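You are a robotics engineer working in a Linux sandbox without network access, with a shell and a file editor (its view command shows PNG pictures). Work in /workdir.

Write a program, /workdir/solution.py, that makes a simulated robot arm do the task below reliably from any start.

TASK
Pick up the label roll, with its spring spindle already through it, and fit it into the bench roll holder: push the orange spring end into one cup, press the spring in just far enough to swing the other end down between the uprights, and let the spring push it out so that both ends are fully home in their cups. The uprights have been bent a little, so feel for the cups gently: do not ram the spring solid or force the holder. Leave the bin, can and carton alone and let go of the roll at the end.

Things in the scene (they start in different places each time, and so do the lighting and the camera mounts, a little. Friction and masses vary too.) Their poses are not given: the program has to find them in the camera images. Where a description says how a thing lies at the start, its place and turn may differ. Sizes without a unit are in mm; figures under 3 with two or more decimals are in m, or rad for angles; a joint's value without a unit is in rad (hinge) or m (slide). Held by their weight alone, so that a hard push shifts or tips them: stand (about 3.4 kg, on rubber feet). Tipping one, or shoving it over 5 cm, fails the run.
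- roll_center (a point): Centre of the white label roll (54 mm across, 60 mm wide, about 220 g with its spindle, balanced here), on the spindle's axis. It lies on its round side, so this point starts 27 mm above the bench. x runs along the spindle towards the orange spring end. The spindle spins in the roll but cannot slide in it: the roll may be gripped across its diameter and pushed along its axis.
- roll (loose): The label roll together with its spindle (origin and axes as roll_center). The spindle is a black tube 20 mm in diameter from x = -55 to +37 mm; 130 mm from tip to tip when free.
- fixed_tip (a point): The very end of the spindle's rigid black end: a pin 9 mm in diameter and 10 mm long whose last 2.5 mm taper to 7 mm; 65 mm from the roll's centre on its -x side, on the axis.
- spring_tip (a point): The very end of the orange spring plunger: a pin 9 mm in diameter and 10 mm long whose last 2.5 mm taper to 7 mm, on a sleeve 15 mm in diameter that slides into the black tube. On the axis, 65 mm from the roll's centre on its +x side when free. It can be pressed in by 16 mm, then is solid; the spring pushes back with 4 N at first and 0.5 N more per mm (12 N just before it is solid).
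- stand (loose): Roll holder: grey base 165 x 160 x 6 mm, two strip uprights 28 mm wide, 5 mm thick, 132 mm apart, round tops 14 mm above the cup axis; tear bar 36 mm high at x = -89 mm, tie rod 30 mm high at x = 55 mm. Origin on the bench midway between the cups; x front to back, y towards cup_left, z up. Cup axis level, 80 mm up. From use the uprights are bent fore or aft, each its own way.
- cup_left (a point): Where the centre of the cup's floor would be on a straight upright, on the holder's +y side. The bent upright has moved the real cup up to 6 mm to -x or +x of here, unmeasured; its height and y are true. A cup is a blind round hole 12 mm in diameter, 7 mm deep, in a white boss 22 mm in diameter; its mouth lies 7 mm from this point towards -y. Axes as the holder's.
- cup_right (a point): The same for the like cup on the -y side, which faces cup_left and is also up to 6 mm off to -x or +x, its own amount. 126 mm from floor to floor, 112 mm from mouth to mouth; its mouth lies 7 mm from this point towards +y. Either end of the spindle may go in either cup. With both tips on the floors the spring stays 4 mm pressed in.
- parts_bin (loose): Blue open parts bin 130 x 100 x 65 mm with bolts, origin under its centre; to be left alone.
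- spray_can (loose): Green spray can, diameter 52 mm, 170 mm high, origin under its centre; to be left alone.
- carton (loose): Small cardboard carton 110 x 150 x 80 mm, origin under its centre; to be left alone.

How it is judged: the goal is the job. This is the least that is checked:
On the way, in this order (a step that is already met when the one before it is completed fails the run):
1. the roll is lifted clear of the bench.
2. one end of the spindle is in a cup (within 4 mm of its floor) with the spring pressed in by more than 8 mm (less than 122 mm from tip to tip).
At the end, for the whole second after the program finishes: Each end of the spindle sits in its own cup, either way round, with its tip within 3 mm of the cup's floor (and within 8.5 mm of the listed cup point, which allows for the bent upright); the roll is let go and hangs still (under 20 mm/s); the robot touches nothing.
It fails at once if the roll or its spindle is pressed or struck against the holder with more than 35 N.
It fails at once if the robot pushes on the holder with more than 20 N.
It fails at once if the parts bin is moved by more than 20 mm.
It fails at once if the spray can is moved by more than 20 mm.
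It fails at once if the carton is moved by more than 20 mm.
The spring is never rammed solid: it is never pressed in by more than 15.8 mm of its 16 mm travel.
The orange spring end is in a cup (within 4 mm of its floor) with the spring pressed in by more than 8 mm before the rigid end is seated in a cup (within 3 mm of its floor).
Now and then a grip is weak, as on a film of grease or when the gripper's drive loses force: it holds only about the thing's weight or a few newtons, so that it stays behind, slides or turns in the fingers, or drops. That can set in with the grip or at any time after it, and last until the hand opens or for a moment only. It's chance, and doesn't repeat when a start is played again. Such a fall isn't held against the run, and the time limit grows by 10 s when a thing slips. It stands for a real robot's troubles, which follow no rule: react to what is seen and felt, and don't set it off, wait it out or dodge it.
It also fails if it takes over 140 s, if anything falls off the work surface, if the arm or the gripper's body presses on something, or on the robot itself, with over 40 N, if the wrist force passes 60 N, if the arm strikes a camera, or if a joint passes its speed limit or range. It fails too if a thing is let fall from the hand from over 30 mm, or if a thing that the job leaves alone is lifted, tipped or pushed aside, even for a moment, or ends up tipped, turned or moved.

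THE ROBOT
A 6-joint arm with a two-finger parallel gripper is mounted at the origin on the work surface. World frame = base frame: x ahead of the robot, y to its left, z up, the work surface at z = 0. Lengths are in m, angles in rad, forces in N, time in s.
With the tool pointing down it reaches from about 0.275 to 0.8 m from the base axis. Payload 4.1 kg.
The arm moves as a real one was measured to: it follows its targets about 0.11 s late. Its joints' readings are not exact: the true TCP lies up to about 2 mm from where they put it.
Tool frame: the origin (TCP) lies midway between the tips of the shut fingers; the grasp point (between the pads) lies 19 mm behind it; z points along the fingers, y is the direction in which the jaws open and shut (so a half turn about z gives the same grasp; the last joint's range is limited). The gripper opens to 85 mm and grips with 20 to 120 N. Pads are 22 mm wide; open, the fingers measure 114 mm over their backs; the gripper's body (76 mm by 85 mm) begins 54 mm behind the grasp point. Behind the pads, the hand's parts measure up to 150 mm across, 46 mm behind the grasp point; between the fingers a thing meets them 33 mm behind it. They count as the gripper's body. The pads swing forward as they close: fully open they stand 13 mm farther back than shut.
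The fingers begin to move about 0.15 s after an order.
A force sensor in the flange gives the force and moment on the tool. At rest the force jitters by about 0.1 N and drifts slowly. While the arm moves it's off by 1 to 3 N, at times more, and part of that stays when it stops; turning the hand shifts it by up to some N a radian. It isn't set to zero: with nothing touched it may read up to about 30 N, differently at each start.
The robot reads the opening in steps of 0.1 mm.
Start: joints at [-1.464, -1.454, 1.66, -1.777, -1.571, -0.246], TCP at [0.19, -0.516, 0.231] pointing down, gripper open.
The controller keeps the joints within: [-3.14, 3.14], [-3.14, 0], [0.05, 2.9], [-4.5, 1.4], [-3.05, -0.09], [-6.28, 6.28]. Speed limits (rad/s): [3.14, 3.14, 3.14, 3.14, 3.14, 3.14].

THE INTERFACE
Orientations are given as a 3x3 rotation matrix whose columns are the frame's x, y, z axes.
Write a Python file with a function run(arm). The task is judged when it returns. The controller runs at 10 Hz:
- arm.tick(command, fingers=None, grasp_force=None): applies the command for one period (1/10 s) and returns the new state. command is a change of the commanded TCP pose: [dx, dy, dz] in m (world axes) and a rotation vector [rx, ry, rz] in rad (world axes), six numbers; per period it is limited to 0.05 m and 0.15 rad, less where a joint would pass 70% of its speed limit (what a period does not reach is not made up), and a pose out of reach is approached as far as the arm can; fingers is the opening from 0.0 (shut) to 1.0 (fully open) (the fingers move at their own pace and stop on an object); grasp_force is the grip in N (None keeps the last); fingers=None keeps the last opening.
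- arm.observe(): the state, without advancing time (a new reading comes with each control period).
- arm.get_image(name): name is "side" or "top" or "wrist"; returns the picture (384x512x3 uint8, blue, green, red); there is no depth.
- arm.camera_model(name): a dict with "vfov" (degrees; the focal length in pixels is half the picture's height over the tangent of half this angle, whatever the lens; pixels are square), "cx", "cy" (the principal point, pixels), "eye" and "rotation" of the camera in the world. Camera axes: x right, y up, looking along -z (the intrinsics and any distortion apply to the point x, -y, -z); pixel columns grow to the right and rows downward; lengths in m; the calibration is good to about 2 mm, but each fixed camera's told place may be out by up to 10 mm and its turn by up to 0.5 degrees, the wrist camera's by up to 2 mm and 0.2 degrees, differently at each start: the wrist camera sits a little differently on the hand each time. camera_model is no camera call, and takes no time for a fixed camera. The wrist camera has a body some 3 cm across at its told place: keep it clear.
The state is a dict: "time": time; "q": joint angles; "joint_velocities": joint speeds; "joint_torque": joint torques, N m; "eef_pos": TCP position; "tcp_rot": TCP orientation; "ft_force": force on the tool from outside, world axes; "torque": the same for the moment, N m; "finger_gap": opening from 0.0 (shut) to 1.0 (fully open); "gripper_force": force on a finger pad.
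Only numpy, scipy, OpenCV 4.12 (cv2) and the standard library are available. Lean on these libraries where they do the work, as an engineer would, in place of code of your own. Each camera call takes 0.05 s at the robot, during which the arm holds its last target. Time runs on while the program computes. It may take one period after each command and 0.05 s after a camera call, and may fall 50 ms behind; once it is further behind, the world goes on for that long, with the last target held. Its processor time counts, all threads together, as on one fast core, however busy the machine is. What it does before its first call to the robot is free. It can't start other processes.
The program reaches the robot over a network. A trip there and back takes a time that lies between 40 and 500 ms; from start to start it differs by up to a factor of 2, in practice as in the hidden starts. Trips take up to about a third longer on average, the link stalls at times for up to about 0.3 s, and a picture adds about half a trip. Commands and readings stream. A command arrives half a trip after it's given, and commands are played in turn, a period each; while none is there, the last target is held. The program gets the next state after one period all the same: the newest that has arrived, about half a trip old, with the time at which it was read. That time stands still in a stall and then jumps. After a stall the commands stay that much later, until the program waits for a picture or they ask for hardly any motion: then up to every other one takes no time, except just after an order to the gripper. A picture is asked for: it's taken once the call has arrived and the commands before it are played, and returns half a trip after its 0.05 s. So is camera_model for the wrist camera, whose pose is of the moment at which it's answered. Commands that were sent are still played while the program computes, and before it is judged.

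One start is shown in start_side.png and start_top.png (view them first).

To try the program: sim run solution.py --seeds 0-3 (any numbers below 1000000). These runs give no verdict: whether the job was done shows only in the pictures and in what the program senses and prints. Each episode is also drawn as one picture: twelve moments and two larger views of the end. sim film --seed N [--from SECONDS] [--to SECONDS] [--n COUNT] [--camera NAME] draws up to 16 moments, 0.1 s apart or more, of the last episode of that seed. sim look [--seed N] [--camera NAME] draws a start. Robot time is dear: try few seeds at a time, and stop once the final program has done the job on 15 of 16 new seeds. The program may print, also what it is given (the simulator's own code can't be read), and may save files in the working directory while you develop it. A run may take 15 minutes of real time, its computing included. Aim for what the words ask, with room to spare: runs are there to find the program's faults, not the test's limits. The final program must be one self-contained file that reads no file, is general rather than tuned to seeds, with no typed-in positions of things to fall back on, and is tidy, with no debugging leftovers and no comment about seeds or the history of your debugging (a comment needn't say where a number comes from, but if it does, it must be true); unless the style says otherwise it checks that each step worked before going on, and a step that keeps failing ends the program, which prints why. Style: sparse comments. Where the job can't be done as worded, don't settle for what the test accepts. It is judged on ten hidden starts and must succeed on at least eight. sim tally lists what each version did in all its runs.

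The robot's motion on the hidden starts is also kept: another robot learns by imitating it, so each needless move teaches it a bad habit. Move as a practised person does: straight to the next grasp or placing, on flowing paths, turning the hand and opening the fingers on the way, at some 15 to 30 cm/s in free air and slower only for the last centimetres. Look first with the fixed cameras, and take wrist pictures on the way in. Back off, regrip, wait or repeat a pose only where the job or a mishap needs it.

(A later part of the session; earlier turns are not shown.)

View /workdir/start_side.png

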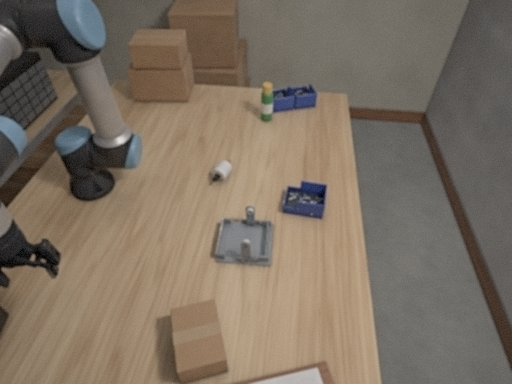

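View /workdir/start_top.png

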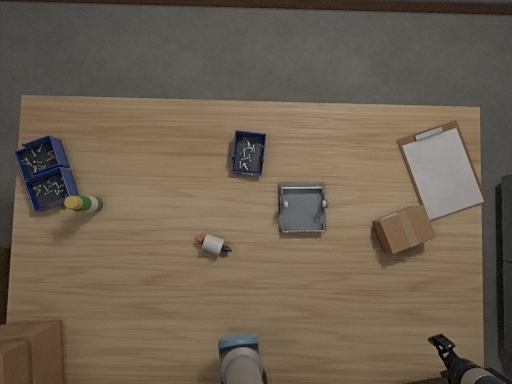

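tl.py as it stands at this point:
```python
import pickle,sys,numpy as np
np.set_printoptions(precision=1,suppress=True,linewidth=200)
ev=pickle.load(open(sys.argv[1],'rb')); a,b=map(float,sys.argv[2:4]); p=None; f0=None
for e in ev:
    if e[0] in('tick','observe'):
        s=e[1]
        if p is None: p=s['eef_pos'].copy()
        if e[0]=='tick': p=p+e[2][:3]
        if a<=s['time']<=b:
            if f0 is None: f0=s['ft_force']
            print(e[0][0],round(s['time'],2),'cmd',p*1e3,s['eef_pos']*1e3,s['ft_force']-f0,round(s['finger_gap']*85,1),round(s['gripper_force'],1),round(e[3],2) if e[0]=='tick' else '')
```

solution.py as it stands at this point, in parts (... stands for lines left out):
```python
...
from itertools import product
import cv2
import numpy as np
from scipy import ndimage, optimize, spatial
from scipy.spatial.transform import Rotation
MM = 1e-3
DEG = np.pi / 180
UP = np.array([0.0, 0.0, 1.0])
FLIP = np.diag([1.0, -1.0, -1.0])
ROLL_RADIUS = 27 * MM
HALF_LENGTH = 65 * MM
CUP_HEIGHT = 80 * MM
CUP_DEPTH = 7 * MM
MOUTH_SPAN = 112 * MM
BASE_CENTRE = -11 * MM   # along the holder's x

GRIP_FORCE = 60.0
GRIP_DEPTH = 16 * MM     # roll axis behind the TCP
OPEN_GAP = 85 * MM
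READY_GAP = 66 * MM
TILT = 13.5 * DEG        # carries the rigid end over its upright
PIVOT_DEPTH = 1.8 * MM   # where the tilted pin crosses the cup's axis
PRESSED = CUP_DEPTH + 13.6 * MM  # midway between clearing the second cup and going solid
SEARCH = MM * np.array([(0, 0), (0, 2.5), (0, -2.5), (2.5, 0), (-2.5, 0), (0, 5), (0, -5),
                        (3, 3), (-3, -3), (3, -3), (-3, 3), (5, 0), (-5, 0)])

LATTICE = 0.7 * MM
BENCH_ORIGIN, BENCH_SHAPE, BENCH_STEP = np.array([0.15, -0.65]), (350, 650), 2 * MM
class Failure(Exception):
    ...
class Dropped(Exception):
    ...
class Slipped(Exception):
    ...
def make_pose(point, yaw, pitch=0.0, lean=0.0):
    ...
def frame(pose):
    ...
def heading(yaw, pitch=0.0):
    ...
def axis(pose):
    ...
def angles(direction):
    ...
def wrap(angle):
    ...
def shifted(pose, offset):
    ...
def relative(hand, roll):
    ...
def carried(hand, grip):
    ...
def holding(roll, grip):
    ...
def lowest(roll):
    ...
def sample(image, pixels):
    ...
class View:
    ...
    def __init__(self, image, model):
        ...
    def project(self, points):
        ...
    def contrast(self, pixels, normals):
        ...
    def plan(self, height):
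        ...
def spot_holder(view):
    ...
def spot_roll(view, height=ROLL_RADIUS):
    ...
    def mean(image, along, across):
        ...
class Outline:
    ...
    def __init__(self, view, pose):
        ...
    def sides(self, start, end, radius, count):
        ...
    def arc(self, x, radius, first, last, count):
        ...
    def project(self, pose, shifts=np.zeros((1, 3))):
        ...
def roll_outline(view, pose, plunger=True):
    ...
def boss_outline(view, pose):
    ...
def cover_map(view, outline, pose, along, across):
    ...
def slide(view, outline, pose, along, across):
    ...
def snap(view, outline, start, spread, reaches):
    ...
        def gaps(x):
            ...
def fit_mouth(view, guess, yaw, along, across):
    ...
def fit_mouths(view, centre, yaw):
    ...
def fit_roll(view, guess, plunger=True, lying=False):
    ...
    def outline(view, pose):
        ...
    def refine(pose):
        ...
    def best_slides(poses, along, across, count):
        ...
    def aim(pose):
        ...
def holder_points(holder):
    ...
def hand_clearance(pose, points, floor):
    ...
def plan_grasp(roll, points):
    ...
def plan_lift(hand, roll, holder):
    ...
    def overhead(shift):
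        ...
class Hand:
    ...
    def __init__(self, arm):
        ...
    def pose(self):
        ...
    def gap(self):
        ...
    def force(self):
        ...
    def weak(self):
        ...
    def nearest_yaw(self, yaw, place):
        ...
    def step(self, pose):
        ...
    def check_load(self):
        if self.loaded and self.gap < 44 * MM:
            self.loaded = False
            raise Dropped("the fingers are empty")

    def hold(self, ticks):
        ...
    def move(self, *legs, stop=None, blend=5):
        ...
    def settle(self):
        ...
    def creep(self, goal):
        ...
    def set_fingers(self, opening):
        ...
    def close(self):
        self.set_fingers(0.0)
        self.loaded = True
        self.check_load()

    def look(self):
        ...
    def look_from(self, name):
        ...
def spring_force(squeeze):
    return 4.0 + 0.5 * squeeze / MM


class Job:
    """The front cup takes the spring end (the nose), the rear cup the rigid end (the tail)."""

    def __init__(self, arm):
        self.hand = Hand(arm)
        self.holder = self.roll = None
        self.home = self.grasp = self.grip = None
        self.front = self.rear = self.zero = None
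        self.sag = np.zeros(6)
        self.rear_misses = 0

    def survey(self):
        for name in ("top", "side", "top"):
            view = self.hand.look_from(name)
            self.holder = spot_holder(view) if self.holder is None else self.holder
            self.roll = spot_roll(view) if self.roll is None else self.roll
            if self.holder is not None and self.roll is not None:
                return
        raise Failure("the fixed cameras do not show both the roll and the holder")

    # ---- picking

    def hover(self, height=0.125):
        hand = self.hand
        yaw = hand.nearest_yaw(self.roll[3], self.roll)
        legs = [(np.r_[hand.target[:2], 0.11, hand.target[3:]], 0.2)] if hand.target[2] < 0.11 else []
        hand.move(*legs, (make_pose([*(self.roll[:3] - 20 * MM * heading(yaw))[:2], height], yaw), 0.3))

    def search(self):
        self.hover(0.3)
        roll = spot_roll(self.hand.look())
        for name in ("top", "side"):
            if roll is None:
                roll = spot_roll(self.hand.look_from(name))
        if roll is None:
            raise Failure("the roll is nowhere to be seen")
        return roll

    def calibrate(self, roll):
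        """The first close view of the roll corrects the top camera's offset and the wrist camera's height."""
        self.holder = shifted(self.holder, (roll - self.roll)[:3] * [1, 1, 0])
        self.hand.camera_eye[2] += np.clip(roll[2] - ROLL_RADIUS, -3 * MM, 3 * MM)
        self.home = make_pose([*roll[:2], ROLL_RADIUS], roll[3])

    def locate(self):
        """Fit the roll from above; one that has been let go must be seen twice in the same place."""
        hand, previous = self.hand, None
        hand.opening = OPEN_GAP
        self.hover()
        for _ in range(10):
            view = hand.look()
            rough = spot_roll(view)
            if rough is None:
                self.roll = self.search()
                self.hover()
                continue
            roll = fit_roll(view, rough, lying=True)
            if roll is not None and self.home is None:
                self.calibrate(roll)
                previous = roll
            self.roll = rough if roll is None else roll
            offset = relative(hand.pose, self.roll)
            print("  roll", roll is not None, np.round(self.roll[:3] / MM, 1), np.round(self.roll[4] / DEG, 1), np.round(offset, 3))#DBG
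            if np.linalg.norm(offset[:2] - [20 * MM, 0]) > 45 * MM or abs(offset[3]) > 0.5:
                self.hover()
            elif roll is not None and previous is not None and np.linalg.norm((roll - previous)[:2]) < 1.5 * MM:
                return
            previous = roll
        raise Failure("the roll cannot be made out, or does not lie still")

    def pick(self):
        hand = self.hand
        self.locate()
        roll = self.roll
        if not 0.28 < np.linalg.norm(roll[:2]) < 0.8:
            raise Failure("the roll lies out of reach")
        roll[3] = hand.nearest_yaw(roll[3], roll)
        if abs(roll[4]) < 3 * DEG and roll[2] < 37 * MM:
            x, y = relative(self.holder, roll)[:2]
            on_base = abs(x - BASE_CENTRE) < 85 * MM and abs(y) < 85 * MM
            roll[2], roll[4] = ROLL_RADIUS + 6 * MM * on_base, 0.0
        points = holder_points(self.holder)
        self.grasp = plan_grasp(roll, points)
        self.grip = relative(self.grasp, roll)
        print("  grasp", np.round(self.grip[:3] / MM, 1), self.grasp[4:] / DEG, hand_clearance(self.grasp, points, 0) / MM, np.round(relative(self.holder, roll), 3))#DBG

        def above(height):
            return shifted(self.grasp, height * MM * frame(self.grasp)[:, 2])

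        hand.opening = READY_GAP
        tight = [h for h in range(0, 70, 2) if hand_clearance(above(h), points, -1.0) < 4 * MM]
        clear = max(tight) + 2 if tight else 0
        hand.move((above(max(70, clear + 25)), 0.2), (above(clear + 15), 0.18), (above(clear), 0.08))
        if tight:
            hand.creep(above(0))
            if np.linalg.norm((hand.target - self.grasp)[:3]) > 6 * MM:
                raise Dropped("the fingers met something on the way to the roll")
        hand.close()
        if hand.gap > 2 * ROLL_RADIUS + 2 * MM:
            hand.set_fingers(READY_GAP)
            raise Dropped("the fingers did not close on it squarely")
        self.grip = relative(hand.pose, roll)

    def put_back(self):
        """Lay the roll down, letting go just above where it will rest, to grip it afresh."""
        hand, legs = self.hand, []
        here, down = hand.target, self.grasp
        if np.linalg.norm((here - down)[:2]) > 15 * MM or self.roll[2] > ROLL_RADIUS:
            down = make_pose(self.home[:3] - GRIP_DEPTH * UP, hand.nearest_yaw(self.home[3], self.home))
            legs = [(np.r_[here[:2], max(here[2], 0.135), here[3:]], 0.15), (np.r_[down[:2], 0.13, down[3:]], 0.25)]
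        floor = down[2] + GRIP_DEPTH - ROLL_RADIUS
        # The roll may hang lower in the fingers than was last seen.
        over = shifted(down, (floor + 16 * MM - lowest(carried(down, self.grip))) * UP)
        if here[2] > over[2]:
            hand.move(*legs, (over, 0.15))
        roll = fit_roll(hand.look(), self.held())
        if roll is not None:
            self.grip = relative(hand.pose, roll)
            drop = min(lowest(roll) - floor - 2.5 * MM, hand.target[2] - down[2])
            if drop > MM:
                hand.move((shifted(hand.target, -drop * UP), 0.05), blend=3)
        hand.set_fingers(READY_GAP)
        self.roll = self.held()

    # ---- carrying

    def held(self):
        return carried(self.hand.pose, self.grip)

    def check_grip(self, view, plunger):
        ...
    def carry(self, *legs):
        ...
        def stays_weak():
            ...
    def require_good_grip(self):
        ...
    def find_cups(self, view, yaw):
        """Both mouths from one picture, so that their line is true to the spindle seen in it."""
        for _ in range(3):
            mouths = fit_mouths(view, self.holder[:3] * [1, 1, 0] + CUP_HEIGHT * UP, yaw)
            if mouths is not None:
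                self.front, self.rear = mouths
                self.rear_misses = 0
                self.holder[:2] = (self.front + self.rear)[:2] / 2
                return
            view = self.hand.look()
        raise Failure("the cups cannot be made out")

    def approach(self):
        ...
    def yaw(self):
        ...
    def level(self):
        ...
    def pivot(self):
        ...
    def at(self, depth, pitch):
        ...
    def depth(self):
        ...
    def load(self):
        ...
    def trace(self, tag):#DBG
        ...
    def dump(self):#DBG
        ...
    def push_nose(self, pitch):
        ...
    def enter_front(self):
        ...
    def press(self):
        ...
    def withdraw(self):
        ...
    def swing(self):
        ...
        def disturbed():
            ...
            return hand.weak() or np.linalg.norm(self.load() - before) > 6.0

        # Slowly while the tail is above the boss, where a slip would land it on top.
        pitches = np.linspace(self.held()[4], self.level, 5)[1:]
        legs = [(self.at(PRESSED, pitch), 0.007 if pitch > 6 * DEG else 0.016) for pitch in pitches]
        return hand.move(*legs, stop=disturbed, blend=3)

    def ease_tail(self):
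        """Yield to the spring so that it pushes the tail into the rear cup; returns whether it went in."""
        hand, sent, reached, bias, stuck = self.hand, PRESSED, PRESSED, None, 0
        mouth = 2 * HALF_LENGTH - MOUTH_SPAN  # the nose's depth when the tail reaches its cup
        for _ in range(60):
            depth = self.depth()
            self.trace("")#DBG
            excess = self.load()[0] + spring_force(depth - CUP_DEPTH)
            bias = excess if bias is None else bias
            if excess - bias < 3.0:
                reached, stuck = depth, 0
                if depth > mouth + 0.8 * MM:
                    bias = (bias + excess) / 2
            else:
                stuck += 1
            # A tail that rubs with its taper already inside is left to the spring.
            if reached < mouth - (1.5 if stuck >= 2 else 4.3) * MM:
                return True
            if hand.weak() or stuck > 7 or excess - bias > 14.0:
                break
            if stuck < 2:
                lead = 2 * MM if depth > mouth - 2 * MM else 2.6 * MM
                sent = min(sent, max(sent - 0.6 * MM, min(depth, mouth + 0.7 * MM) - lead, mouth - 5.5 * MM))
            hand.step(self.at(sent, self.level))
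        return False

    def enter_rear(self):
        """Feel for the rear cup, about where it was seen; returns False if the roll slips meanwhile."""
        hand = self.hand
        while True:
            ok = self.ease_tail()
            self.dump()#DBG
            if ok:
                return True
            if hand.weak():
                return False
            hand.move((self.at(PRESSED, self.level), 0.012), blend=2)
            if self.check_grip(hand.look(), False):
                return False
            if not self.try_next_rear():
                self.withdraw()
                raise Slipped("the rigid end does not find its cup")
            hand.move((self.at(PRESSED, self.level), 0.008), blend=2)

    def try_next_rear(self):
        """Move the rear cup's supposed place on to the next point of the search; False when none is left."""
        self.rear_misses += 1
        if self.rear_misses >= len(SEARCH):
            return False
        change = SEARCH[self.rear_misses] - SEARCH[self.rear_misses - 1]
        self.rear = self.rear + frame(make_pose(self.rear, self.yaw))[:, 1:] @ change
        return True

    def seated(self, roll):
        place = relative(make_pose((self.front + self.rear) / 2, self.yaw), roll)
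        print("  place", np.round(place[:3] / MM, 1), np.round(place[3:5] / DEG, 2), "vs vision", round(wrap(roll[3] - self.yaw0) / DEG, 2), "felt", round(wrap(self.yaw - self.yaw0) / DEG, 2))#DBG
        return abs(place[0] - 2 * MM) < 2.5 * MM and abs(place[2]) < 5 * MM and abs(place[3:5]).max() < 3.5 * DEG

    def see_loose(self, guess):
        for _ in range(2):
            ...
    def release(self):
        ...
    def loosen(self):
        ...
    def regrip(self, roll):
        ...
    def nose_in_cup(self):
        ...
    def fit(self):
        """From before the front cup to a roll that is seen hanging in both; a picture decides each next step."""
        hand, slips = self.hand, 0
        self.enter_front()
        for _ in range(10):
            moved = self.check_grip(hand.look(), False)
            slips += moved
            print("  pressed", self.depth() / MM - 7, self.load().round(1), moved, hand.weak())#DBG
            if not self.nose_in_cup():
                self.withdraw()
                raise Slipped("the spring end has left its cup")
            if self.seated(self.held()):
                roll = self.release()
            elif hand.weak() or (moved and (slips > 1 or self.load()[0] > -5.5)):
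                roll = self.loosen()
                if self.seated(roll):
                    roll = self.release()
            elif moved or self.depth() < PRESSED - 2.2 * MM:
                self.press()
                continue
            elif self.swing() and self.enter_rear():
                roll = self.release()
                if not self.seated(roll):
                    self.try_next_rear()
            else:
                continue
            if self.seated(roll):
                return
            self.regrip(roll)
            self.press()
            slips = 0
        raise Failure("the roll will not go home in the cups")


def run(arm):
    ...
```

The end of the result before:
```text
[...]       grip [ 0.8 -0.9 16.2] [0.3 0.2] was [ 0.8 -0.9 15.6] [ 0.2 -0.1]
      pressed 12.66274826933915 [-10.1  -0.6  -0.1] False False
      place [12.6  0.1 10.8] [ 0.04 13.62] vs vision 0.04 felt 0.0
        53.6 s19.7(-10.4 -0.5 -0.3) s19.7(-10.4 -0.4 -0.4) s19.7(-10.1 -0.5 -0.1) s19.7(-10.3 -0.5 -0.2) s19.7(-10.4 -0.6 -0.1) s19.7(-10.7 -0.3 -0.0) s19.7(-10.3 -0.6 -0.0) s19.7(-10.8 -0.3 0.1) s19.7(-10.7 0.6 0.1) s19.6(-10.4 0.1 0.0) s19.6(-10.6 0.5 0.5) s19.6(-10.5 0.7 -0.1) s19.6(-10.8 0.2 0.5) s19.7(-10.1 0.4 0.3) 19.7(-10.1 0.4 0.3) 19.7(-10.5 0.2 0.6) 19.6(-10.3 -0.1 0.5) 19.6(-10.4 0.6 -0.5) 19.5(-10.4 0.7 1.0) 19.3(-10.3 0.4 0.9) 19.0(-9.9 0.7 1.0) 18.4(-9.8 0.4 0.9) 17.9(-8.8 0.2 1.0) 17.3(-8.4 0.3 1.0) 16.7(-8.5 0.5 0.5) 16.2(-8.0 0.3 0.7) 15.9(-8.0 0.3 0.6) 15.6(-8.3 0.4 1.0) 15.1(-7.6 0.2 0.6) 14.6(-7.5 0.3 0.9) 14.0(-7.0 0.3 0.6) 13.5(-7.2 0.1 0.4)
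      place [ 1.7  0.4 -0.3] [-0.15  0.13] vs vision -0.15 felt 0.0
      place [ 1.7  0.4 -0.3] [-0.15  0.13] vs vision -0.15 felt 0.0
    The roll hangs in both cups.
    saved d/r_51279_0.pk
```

```bash
cd /workdir; python3 tl.py d/r_51279_0.pk 0 99 | awk '{l=$0; gsub(/[\[\]]/," "); f=sqrt($10^2+$11^2+$12^2); if (f>13.5) print l}'; python3 tl.py d/r_51279_0.pk 15.5 18.5;  python3 tl.py d/r_51279_0.pk 23.5 29
```

```text
t 37.4 cmd [534.  229.4  28.1] [535.3 229.6  41.7] [-3.6  3.7 26.2] 40.0 21.8 0.0
t 37.49 cmd [534.  229.4  29.8] [536.3 229.7  45.6] [-3.7  3.4 32.2] 33.3 22.1 1.0
t 37.59 cmd [534.  229.4  36.4] [537.1 229.8  44.7] [-6.4  2.6 58.2] 33.3 39.4 1.0
t 37.69 cmd [534.  229.4  49.6] [536.6 229.8  39.9] [-3.9  5.7 25.6] 42.4 19.9 1.0
t 37.8 cmd [534.  229.4  67.8] [535.4 229.7  33.5] [-3.2  4.6 17.4] 48.5 21.0 1.0
t 37.89 cmd [535.8 229.4  87.4] [535.  229.6  30.6] [-3.6  4.8 13.6] 50.4 21.2 1.0
o 15.57 cmd [ 439.4 -201.2   76. ] [ 439.6 -200.2   75.9] [0. 0. 0.] 52.1 62.9 
t 15.68 cmd [ 439.4 -201.2   75.8] [ 439.6 -200.2   75.9] [ 0.2 -0.   0. ] 52.1 62.9 0.0
t 15.78 cmd [ 439.4 -201.2   75.3] [ 439.6 -200.2   75.9] [-0.2 -0.1 -0. ] 52.1 62.9 0.0
t 15.88 cmd [ 439.4 -201.3   74.7] [ 439.6 -200.2   75.9] [ 0.2  0.  -0. ] 52.1 62.9 0.63
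t 15.97 cmd [ 439.3 -201.4   74.1] [ 439.6 -200.2   75.9] [ 0.  -0.1 -0. ] 52.1 62.9 0.63
t 16.07 cmd [ 439.3 -201.5   73.4] [ 439.6 -200.2   75.9] [ 0.2 -0.1  0.2] 52.1 62.9 0.0
t 16.18 cmd [ 439.3 -201.5   72.8] [ 439.6 -200.2   75.7] [-0.   0.1  0. ] 52.1 62.9 0.0
t 16.27 cmd [ 439.3 -201.6   72.1] [ 439.6 -200.3   75.2] [ 0.1 -0.2  0. ] 52.1 62.9 0.0
t 16.38 cmd [ 439.2 -201.7   71.5] [ 439.4 -200.6   74.6] [-2.8 -9.6 -0.6] 53.9 0.1 0.0
t 16.48 cmd [ 439.2 -201.7   71.5] [ 439.3 -201.3   74.1] [-2.9 -9.3 -0.6] 53.9 0.0 0.0
t 16.57 cmd [ 439.2 -201.7   71.5] [ 439.3 -201.4   73.5] [ -2.6 -10.1  -0.8] 49.2 0.0 0.0
o 17.23 cmd [ 439.2 -201.7   71.5] [ 439.4 -201.8   71.7] [ -3.2 -10.3   2.1] 0.0 1.1 
t 17.32 cmd [ 439.2 -201.7   72.8] [ 439.4 -201.8   71.7] [ -3.2 -10.4   2.2] 0.0 1.1 1.0
t 17.43 cmd [ 439.2 -201.7   77.9] [ 439.4 -201.8   71.7] [ -2.9 -10.1   2.1] 0.0 1.0 1.0
t 17.52 cmd [ 439.3 -201.3   88. ] [ 439.4 -201.8   71.7] [ -3.1 -10.3   2. ] 0.0 1.0 1.0
t 17.62 cmd [ 439.8 -199.   101. ] [ 439.4 -201.8   71.7] [ -3.  -10.3   2.1] 0.0 1.0 1.0
t 17.73 cmd [ 440.7 -194.5  112.9] [ 439.3 -201.8   71.9] [-2.9 -9.9  0.2] 0.0 0.5 1.0
t 17.82 cmd [ 441.7 -189.5  120.6] [ 439.2 -201.7   73.5] [-2.9 -9.8 -1.1] 5.9 0.0 1.0
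t 17.93 cmd [ 442.3 -186.4  124.2] [ 439.2 -201.6   78.3] [ -2.5 -11.3  -0.7] 20.7 0.0 1.0
t 18.02 cmd [ 442.5 -185.5  125. ] [ 439.3 -201.1   87.4] [ -4.2 -10.8  -0.6] 35.6 0.0 1.0
t 18.12 cmd [ 442.5 -185.5  125. ] [ 439.8 -199.1   99.4] [ -3.  -10.9  -1. ] 50.4 0.0 1.0
t 18.23 cmd [ 442.5 -185.5  125. ] [ 440.7 -195.1  110.8] [ -2.6 -11.2  -1.4] 65.0 0.0 1.0
t 23.59 cmd [ 441.3 -187.2   29.7] [ 441.4 -187.5   30. ] [0. 0. 0.] 52.2 62.0 0.0
t 23.69 cmd [ 441.3 -187.4   29.8] [ 441.4 -187.5   30. ] [ 0.   0.1 -0.1] 52.2 62.0 0.0
t 23.79 cmd [ 441.2 -188.    29.9] [ 441.4 -187.5   30. ] [ 0.   0.2 -0.1] 52.2 62.0 0.0
t 23.9 cmd [ 441.  -189.2   30.3] [ 441.4 -187.5   30. ] [-0.1  0.   0.1] 52.2 62.0 0.0
t 23.99 cmd [ 440.8 -190.9   30.7] [ 441.4 -187.5   30. ] [-0.3  0.  -0. ] 52.2 62.0 0.0
t 24.09 cmd [ 440.3 -192.6   31.2] [ 441.4 -187.5   30. ] [ 0.3  0.2 -0.1] 52.2 62.0 0.0
t 24.2 cmd [ 439.5 -193.8   31.6] [ 441.4 -187.7   30. ] [ 0.6  1.8 -0.2] 52.2 62.0 0.0
t 24.29 cmd [ 438.2 -194.2   31.9] [ 441.3 -188.    30.1] [ 1.5  3.9 -1.1] 52.2 62.2 0.0
t 24.39 cmd [ 436.4 -194.1   32.2] [ 441.  -189.1   30.3] [ 1.   3.  -3.9] 52.2 62.6 0.0
t 24.49 cmd [ 434.5 -193.8   32.4] [ 440.7 -190.7   30.6] [ 0.4  2.1 -5.8] 52.2 62.9 0.0
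t 24.59 cmd [ 432.6 -193.5   32.6] [ 440.2 -192.2   31. ] [ 0.1  2.2 -5.4] 52.2 62.9 0.0
t 24.69 cmd [ 430.7 -193.2   32.8] [ 439.4 -193.4   31.4] [ 0.7  2.5 -5.4] 52.2 62.9 0.0
t 24.79 cmd [ 428.8 -192.9   33.1] [ 438.1 -193.9   31.7] [ 0.6  2.1 -5.1] 52.2 62.9 0.0
t 24.89 cmd [ 426.9 -192.6   33.3] [ 436.4 -194.    32. ] [ 0.3  2.3 -5.3] 52.2 62.9 0.0
t 24.99 cmd [ 425.  -192.3   33.5] [ 434.6 -193.7   32.2] [ 0.8  2.  -5.6] 52.2 62.9 0.0
t 25.09 cmd [ 423.  -192.    33.7] [ 432.7 -193.4   32.5] [ 0.8  2.  -5.1] 52.2 62.9 0.0
t 25.2 cmd [ 421.1 -191.7   33.9] [ 430.6 -193.1   32.7] [ 0.9  1.9 -5.1] 52.2 62.9 0.0
t 25.29 cmd [ 419.2 -191.4   34.2] [ 428.9 -192.8   32.9] [ 0.5  1.9 -5.6] 52.2 62.9 0.0
t 25.39 cmd [ 417.3 -191.1   34.4] [ 427.  -192.5   33.1] [ 0.1  1.5 -5.2] 52.2 62.9 0.0
t 25.49 cmd [ 415.4 -190.8   34.6] [ 425.1 -192.2   33.3] [ 0.5  1.7 -5.4] 52.2 62.9 0.0
t 25.6 cmd [ 413.5 -190.5   34.8] [ 423.  -191.9   33.6] [ 1.   2.  -5.3] 52.2 62.9 0.0
t 25.7 cmd [ 411.6 -190.2   35. ] [ 421.1 -191.6   33.8] [ 1.   1.6 -5.6] 52.2 62.9 0.0
t 25.8 cmd [ 409.7 -189.9   35.3] [ 419.2 -191.3   34. ] [ 0.5  1.6 -5.5] 52.2 62.9 0.0
t 25.89 cmd [ 407.9 -189.6   35.7] [ 417.4 -191.    34.2] [ 0.8  2.  -5.6] 52.2 62.9 0.0
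t 25.99 cmd [ 406.6 -189.4   37. ] [ 415.5 -190.7   34.4] [ 1.1  1.8 -5.3] 52.2 62.9 0.0
t 26.09 cmd [ 405.9 -189.2   40.9] [ 413.6 -190.4   34.7] [ 1.1  1.4 -6.1] 52.2 62.9 0.0
t 26.19 cmd [ 405.6 -189.2   50. ] [ 411.7 -190.1   34.9] [ 1.1  1.5 -5.5] 52.2 62.9 0.0
t 26.29 cmd [ 405.6 -189.2   66. ] [ 409.8 -189.8   35.2] [ 1.2  1.7 -5.6] 52.2 62.9 0.0
t 26.39 cmd [ 405.6 -189.2   87.5] [ 408.1 -189.5   35.7] [ 1.2  2.5 -6. ] 52.2 62.9 0.0
t 26.49 cmd [ 405.6 -189.2  109.4] [ 406.7 -189.3   37.2] [ 0.6  1.8 -6.2] 52.2 62.9 0.0
t 26.59 cmd [ 405.6 -189.2  125.6] [ 405.8 -189.1   41.1] [ 0.5  2.7 -6.3] 52.2 62.9 0.0
t 26.69 cmd [ 405.6 -189.2  133.7] [ 405.5 -189.    49.9] [ 1.2  2.1 -6.6] 52.2 62.9 0.0
t 26.79 cmd [ 405.6 -189.2  135.7] [ 405.5 -189.1   65. ] [ 1.   2.6 -5.5] 52.2 62.9 0.0
t 26.89 cmd [ 406.  -187.4  135.7] [ 405.7 -189.3   85.1] [ 1.7  2.4 -4.8] 52.2 62.9 0.0
t 26.99 cmd [ 407.9 -180.2  135.6] [ 405.8 -189.4  106. ] [ 0.   1.1 -4.5] 52.2 62.9 0.0
t 27.09 cmd [ 411.6 -165.3  135.4] [ 405.8 -189.4  122.3] [ 0.7  2.  -5. ] 52.2 62.9 0.0
t 27.19 cmd [ 417.  -144.4  135.1] [ 405.8 -189.3  131.6] [ 0.2  2.2 -4.8] 52.2 62.9 0.0
t 27.29 cmd [ 422.9 -121.   134.8] [ 405.7 -188.9  134.9] [-0.2  1.8 -5.3] 52.2 62.9 0.0
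t 27.39 cmd [428.8 -97.5 134.5] [ 406.2 -186.7  135.5] [-0.1  1.1 -5.7] 52.2 62.9 0.0
t 27.49 cmd [434.8 -74.  134.2] [ 408.  -179.6  135.4] [ 0.1  1.  -5.9] 52.2 62.9 0.0
t 27.59 cmd [440.7 -50.5 133.8] [ 411.6 -165.8  135.2] [-0.   1.4 -4.4] 52.2 62.9 0.0
t 27.69 cmd [446.7 -26.9 133.5] [ 416.7 -146.1  135. ] [-0.6  1.6 -4.1] 52.2 62.9 0.0
t 27.79 cmd [452.6  -3.4 133.2] [ 422.4 -123.5  134.7] [ 1.7  1.6 -5. ] 52.2 62.9 0.0
t 27.89 cmd [458.6  20.1 132.9] [ 428.4 -100.2  134.4] [-0.2  2.2 -4.9] 52.2 62.9 0.0
t 27.99 cmd [464.6  43.7 132.5] [434.3 -76.7 134.1] [-1.5  3.4 -6. ] 52.2 62.9 0.0
t 28.09 cmd [470.5  67.2 132.2] [440.3 -53.2 133.7] [ 0.   3.2 -7.6] 52.2 62.9 0.0
t 28.19 cmd [476.5  90.7 131.9] [446.2 -29.7 133.4] [-1.3  2.5 -5.8] 52.2 62.9 0.0
t 28.29 cmd [482.4 114.3 131.6] [452.2  -6.2 133.1] [-1.2  4.1 -4.4] 52.2 62.9 0.0
t 28.39 cmd [488.4 137.8 131.2] [458.1  17.3 132.8] [-0.9  4.2 -5.9] 52.2 62.9 0.0
t 28.49 cmd [494.4 161.3 130.9] [464.1  40.8 132.5] [-2.1  3.7 -5.4] 52.2 62.9 0.0
t 28.59 cmd [500.2 184.5 130.4] [470.   64.3 132.2] [-0.7  3.4 -6.7] 52.2 62.9 0.0
t 28.69 cmd [505.5 205.1 128.3] [476.   87.9 131.9] [-1.6  3.4 -4.6] 52.2 62.9 0.0
t 28.79 cmd [509.1 219.5 122.5] [481.9 111.4 131.5] [-1.2  4.6 -5.4] 52.2 62.9 0.0
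t 28.89 cmd [510.8 226.4 112.1] [487.9 134.9 131.2] [-1.2  4.4 -6.4] 52.2 62.9 0.0
t 28.99 cmd [511.3 228.1  98.5] [493.8 158.4 130.9] [-0.9  4.7 -6.1] 52.2 62.9 0.0
```

```bash
cd /workdir; python3 - <<'E'
s=open('solution.py').read()
def rep(a,b,n=1):
    global s
    assert s.count(a)==n,(a,s.count(a)); s=s.replace(a,b)
def between(a,b,new):
    global s
    i=s.index(a); j=s.index(b,i); s=s[:i]+new+s[j:]
rep("READY_GAP = 66 * MM\n","READY_GAP = 66 * MM\nGRIP_GAP = 40 * MM       # emptied fingers stop here, clear of a roll that falls beneath them\n")
rep("self.set_fingers(0.0)","self.set_fingers(GRIP_GAP)")
rep("self.gap < 44 * MM","self.gap < 47 * MM")
between("    def put_back(","    # ---- carrying",'''    def put_back(self):
        """Lay the roll down and let go, to grip it afresh."""
        hand, legs = self.hand, []
        roll = fit_roll(hand.look(), self.held())
        if roll is not None:
            self.grip = relative(hand.pose, roll)
        here, down = hand.target, self.grasp
        if np.linalg.norm((here - down)[:2]) > 15 * MM or self.roll[2] > ROLL_RADIUS:
            down = make_pose(self.home[:3] - GRIP_DEPTH * UP, hand.nearest_yaw(self.home[3], self.home))
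            legs = [(np.r_[here[:2], max(here[2], 0.135), here[3:]], 0.12), (np.r_[down[:2], 0.13, down[3:]], 0.2)]
        # Stop short of the bench by as much as the roll can still sink in the fingers.
        spare = 18 * MM if roll is None else np.clip(self.grip[2] - 3 * MM, 3 * MM, 13 * MM)
        down = shifted(down, max(spare - lowest(carried(down, self.grip)), 0) * UP)
        if here[2] > down[2]:
            hand.settle()
            hand.move(*legs, (down, 0.15))
        hand.set_fingers(READY_GAP)
        self.roll = self.held()

''')
between("    def ease_tail","    def seated",'''    def ease_tail(self):
        """Yield to the spring so that it pushes the tail into the rear cup.

        Returns whether it went in and, if it caught just inside, the way in which the cup pushed it."""
        hand, sent, reached, stuck = self.hand, PRESSED, PRESSED, 0
        mouth = 2 * HALF_LENGTH - MOUTH_SPAN  # the nose's depth when the tail reaches its cup
        bias, pushes = None, []
        for _ in range(70):
            depth = self.depth()
            self.trace("")#DBG
            excess = self.load() + [spring_force(depth - CUP_DEPTH), 0, 0]
            bias = excess if bias is None else bias
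            resistance = excess[0] - bias[0]
            stuck = stuck + 1 if resistance > 3.0 else 0
            if not stuck:
                reached = depth
                if depth > mouth + 0.3 * MM:
                    bias = (bias + excess) / 2
            if stuck <= 1:
                pushes.append((excess - bias)[1:])
            if reached < mouth - 4.9 * MM:
                return True, None
            inside = reached < mouth - 1.5 * MM
            if hand.weak() or stuck > (2 if inside else 7) or resistance > 12.0:
                return False, np.mean(pushes[-3:], axis=0) if inside else None
            if stuck < 2:
                lead = 2 * MM if depth > mouth - 2 * MM else 2.6 * MM
                sent = min(sent, max(sent - 0.6 * MM, min(depth, mouth + 0.7 * MM) - lead, mouth - 6 * MM))
            hand.step(self.at(sent, self.level))
        return False, None

    def enter_rear(self):
        """Feel for the rear cup, about where it was seen; returns False if the roll slips meanwhile."""
        hand, seen = self.hand, self.rear
        across = frame(make_pose(seen, self.yaw))[:, 1:]
        search = iter(SEARCH[1:])
        for _ in range(len(SEARCH)):
            entered, push = self.ease_tail()
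            self.dump(); print("  push", push)#DBG
            if entered:
                return True
            if hand.weak():
                return False
            hand.move((self.at(PRESSED, self.level), 0.012), blend=2)
            if self.check_grip(hand.look(), False):
                return False
            if push is not None and np.linalg.norm(push) > 0.6:
                self.rear = self.rear + across @ push * 1.6 * MM / np.linalg.norm(push)
            else:
                self.rear = seen + across @ next(search, SEARCH[0])
            hand.move((self.at(PRESSED, self.level), 0.008), blend=2)
        self.withdraw()
        raise Slipped("the rigid end does not find its cup")

''')
rep("        self.rear_misses = 0\n                self.holder","        self.holder"); s=s.replace("                self.front, self.rear = mouths\n        \n","")
rep("        self.rear_misses = 0\n","")
rep('''                if not self.seated(roll):
                    self.try_next_rear()
''','')
rep("abs(place[0] - 2 * MM) < 2.5 * MM","abs(place[0] - 1.8 * MM) < 2 * MM")
open('solution.py','w').write(s)
E
sed -n '/def find_cups/,/def approach/p' solution.py
f(){ grep -v "drawn\|spot\|mouth\|^ *share\|wide\|1 run" | cut -c1-700; }
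for a in "13 0,0,-2.2,0" "14 0,0,3.5,2.5"; do set -- $a; cat solution.py wrap.txt off.txt | sed "s/OFFS/$2/" > dev.py; sim run dev.py --seeds $1 | f; done; python3 tl.py $(ls -t d/r_*|head -1) 13 13.3
```

```text
    def find_cups(self, view, yaw):
        """Both mouths from one picture, so that their line is true to the spindle seen in it."""
        for _ in range(3):
            mouths = fit_mouths(view, self.holder[:3] * [1, 1, 0] + CUP_HEIGHT * UP, yaw)
            if mouths is not None:
                self.front, self.rear = mouths
                self.holder[:2] = (self.front + self.rear)[:2] / 2
                return
            view = self.hand.look()
        raise Failure("the cups cannot be made out")

    def approach(self):
seed 13: ran (24.69 s, 0.38 s of it while the program computed)
  peaks (forces smoothed over 0.04 s; joint_speed as a share of its limit): {'wrist_N': 11.6, 'joint_speed': 0.21}
  printed:
      roll True [666.7 135.9  27. ] -0.1 [ 0.01   0.012 -0.098 -0.094 -0.001  0.   ]
      grasp [ 0.  0. 16.] [0. 0.] 18.0 [ 0.096  0.275  0.027  1.913 -0.     0.   ]
      grip [ 0.1 -2.2 16.6] [ 0.3 -0.2] was [-0.   0.2 15.7] [ 0. -0.]
      span 113.4777118859689 [ 3.2 -2.5  0. ]
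      grip [ 0.1 -2.1 16.9] [0.2 0.2] was [ 0.1 -2.2 15.7] [ 0.3 -0. ]
        13.8 -14.1(-0.5 -0.2 0.2) -11.6(0.2 0.4 0.4) -8.5(-0.3 0.6 1.0) -5.8(0.0 0.1 0.6) -3.7(0.1 -0.5 0.0) -2.0(-0.4 -0.5 -0.5) -0.6(-0.3 -0.3 0.0) 0.7(-0.4 -0.0 0.2) 2.2(-0.8 -0.2 0.4) 3.6(-0.3 -0.0 0.6) 5.0(-1.1 0.0 0.3) 6.4(-1.1 0.1 0.2) 7.4(-4.9 -0.2 0.5) 8.7(-5.6 0.1 -0.4) 10.1(-6.6 0.4 0.1) 11.4(-7.0 0.6 -0.7) 12.8(-7.5 1.0 0.5) 14.1(-7.7 0.6 0.2)
      grip [-0.1 -2.1 16.9] [0.2 0. ] was [ 0.1 -2.1 15.7] [ 0.2 -0. ]
      pressed 12.4502590793429 [-10.5   1.1  -0.3] False False
      place [12.5 -0.1 11.1] [-0.04 13.62] vs vision 1.07 felt 1.11
        17.4 s19.4(-10.4 1.1 -0.1) s19.4(-10.6 1.2 -0.3) s19.5(-10.5 1.2 -0.2) s19.4(-10.7 1.3 -0.0) s19.5(-10.7 1.2 0.1) s19.5(-10.5 1.4 0.0) s19.6(-9.9 1.4 0.2) s19.6(-10.7 1.5 0.2) s19.6(-10.7 1.3 -0.1) s19.6(-11.1 1.8 -0.3) s19.6(-11.2 1.4 -1.1) s19.6(-10.3 0.7 -1.3) s19.6(-10.4 1.4 -0.3) s19.7(-10.7 1.9 -1.5) 19.7(-10.7 1.9 -1.5) 19.7(-10.9 0.8 -1.0) 19.6(-11.2 0.2 -1.4) 19.5(-11.9 1.7 -2.3) 19.4(-11.5 1.3 -2.3) 19.1(-10.7 1.3 -1.9) 18.6(-10.6 1.2 -1.9) 18.0(-10.0 0.6 -1.7) 17.6(-7.8 0.2 -1.9) 17.2(-5.8 1.0 -2.0) 16.8(-3.7 -0.0 -1.9) 15.8(-11.1 2.9 -2.2) 15.3(-8.2 3.2 -1.9) 15.1(-5.5 3.3 -1.2) 14.9(-3.5 2.8 -1.6) 14.9(-2.8 3.3 -1.5)
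      push [1.85488028 0.19955446]
      grip [-0.1 -2.1 16.7] [0.2 0.4] was [-0.1 -2.1 15.7] [ 0.2 -0. ]
        20.8 19.6(-11.7 1.4 -2.3) 19.6(-11.6 1.4 -2.5) 19.6(-11.6 1.0 -2.0) 19.6(-11.2 1.6 -2.6) 19.5(-11.1 1.5 -1.8) 19.1(-10.6 1.4 -2.3) 18.6(-10.8 1.2 -2.3) 18.1(-10.5 1.4 -2.0) 17.4(-10.3 1.5 -1.9) 16.9(-9.6 1.1 -1.9) 16.3(-9.6 1.2 -2.1) 15.8(-9.7 1.0 -2.1) 15.4(-9.2 1.0 -2.2) 14.9(-8.9 1.6 -2.5) 14.3(-8.0 0.8 -1.9) 13.8(-7.8 1.3 -2.6) 13.2(-7.8 1.4 -2.1) 12.7(-7.6 1.0 -2.3)
      push None
      place [ 1.7 -0.2  0.7] [0.07 0.28] vs vision 0.37 felt 0.31
    The roll hangs in both cups.
    saved d/r_54123_1.pk
seed 14: ran (29.91 s, 0.43 s of it while the program computed)
  peaks (forces smoothed over 0.04 s; joint_speed as a share of its limit): {'wrist_N': 13.05, 'joint_speed': 0.47}
  printed:
      roll True [435.8 280.9  27.8] 0.1 [ 0.015  0.009 -0.097 -0.058  0.002  0.   ]
      grasp [ 0.  0. 16.] [0. 0.] 18.0 [-0.066  0.468  0.027 -3.077 -0.     0.   ]
      grip [ 0.3 -1.5 14.8] [0.1 0.2] was [ 0.2 -0.1 15.6] [ 0.  -0.1]
      span 112.80235492316628 [ 0.1 -4.2  0. ]
      grip [ 0.2 -1.6 14.8] [0.1 0.4] was [ 0.3 -1.5 15.6] [ 0.1 -0.1]
        13.9 -12.0(-1.5 0.1 -0.4) -9.3(-0.8 -0.2 0.0) -6.4(-0.2 0.1 -0.2) -4.0(0.4 0.7 -1.2) -2.6(-0.4 0.0 0.1) -1.2(-0.8 0.1 -0.3) 0.2(-1.0 -0.1 -0.2) 1.6(-1.2 -0.4 -0.1) 3.0(-1.0 -0.2 -0.8) 4.4(-0.9 0.1 -0.4) 5.8(-1.8 0.1 -0.3) 6.8(-4.8 -0.7 0.5) 8.1(-5.0 -0.7 0.5) 9.6(-6.0 -0.7 0.1) 10.8(-6.9 -0.7 1.0) 12.1(-6.8 -0.5 0.6) 13.5(-7.5 -0.7 0.3) 14.8(-8.9 -0.5 0.9)
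      grip [ 0.1 -1.6 14.7] [ 0.2 -0.3] was [ 0.2 -1.6 15.6] [ 0.1 -0.1]
      pressed 12.41549917792273 [-10.5  -0.1   0.2] False False
      place [12.1  0.3  9.6] [ 0.04 13.61] vs vision -1.74 felt -1.78
        17.1 s19.4(-10.8 -0.1 0.4) s19.4(-10.7 -0.1 0.3) s19.4(-10.6 -0.0 0.4) s19.4(-10.7 -0.2 0.7) s19.5(-10.3 0.1 1.2) s19.5(-10.7 -1.0 0.5) s19.5(-10.7 -0.2 0.6) s19.5(-10.2 -0.6 0.4) s19.4(-9.9 -0.3 1.4) s19.4(-10.2 -0.3 1.5) s19.4(-10.4 -0.6 0.9) s19.5(-10.4 -0.3 0.8) s19.5(-11.2 -0.4 0.6) 19.5(-11.2 -0.4 0.6) 19.5(-10.3 -0.2 0.8) 19.3(-10.4 0.0 1.7) 19.2(-9.9 0.3 1.3) 19.0(-9.6 0.1 1.3) 18.5(-9.0 0.3 1.3) 18.0(-9.1 -0.2 1.3) 17.5(-9.1 0.3 1.3) 17.0(-6.6 1.0 0.6) 16.7(-3.6 1.2 -0.4) 16.4(-0.2 1.9 -1.0) 16.1(2.4 2.6 -1.7) 15.8(5.1 3.4 -2.8)
      push None
      grip [ 0.1 -1.6 14.6] [ 0.3 -0.2] was [ 0.1 -1.6 15.6] [ 0.1 -0.1]
        19.8 19.3(-9.9 -0.1 1.1) 19.2(-10.1 -0.1 1.4) 19.2(-10.2 -0.1 1.3) 19.4(-10.1 -0.0 1.3) 19.2(-9.8 -0.2 0.7) 18.5(-9.8 -0.0 0.9) 18.0(-9.4 0.3 0.8) 17.5(-9.3 0.2 0.9) 17.0(-7.2 0.7 0.8) 16.7(-3.8 1.3 -0.6) 16.4(-0.1 2.0 -1.9) 16.2(3.1 3.0 -2.9) 16.0(6.1 3.4 -4.1)
      push None
      grip [ 0.1 -1.6 14.7] [ 0.3 -0.4] was [ 0.1 -1.6 15.6] [ 0.1 -0.1]
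        23.1 19.5(-10.5 0.2 1.2) 19.4(-10.6 0.3 0.7) 19.4(-10.3 0.2 1.1) 19.3(-10.4 0.6 2.4) 19.0(-9.8 0.2 1.9) 18.5(-9.6 0.4 1.6) 18.0(-9.4 -0.2 1.0) 17.4(-9.3 -0.1 1.2) 17.0(-6.7 0.2 0.8) 16.7(-4.4 0.8 0.8) 16.3(-2.4 0.7 0.3) 16.0(-0.4 1.1 -0.6) 15.0(-9.1 -2.1 3.9) 14.3(-4.9 -2.5 1.7) 14.2(-4.0 -2.4 1.4) 14.2(-4.1 -2.2 1.4) 14.1(-1.6 -1.7 0.6)
      push [-2.64694427  0.60824707]
      grip [ 0.  -1.6 14.6] [ 0.3 -0.4] was [ 0.1 -1.6 15.6] [ 0.1 -0.1]
        26.2 19.3(-10.5 -0.2 1.1) 19.3(-10.6 0.0 1.2) 19.3(-10.8 -0.1 1.4) 19.3(-10.9 -0.1 1.3) 19.1(-10.4 -0.3 1.2) 18.6(-10.1 -0.2 1.4) 18.0(-9.7 -0.3 1.3) 17.5(-9.3 -0.5 0.7) 16.9(-9.2 -0.4 0.7) 16.3(-8.8 -0.7 1.1) 15.8(-8.7 -0.5 1.2) 15.1(-8.7 -0.9 1.1) 14.6(-7.3 -0.1 0.9) 14.2(-5.7 -0.3 0.8) 13.5(-7.4 -1.4 2.0) 13.0(-5.8 -1.1 1.2)
      push None
      place [ 2.  -0.  -0.8] [ 0.45 -0.35] vs vision -0.54 felt -0.99
    The roll hangs in both cups.
    saved d/r_53680_1.pk
t 13.04 cmd [ 662.6 -128.6   78.8] [ 660.8 -123.8   79.8] [0. 0. 0.] 52.1 62.9 0.47
t 13.14 cmd [ 663.  -129.9   78.4] [ 661.3 -125.1   79.4] [ 0.4 -0.1  0.4] 52.1 62.9 0.47
t 13.24 cmd [ 663.5 -131.2   78.1] [ 661.7 -126.4   79.1] [0.1 0.7 0.6] 52.1 62.9 0.47
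```

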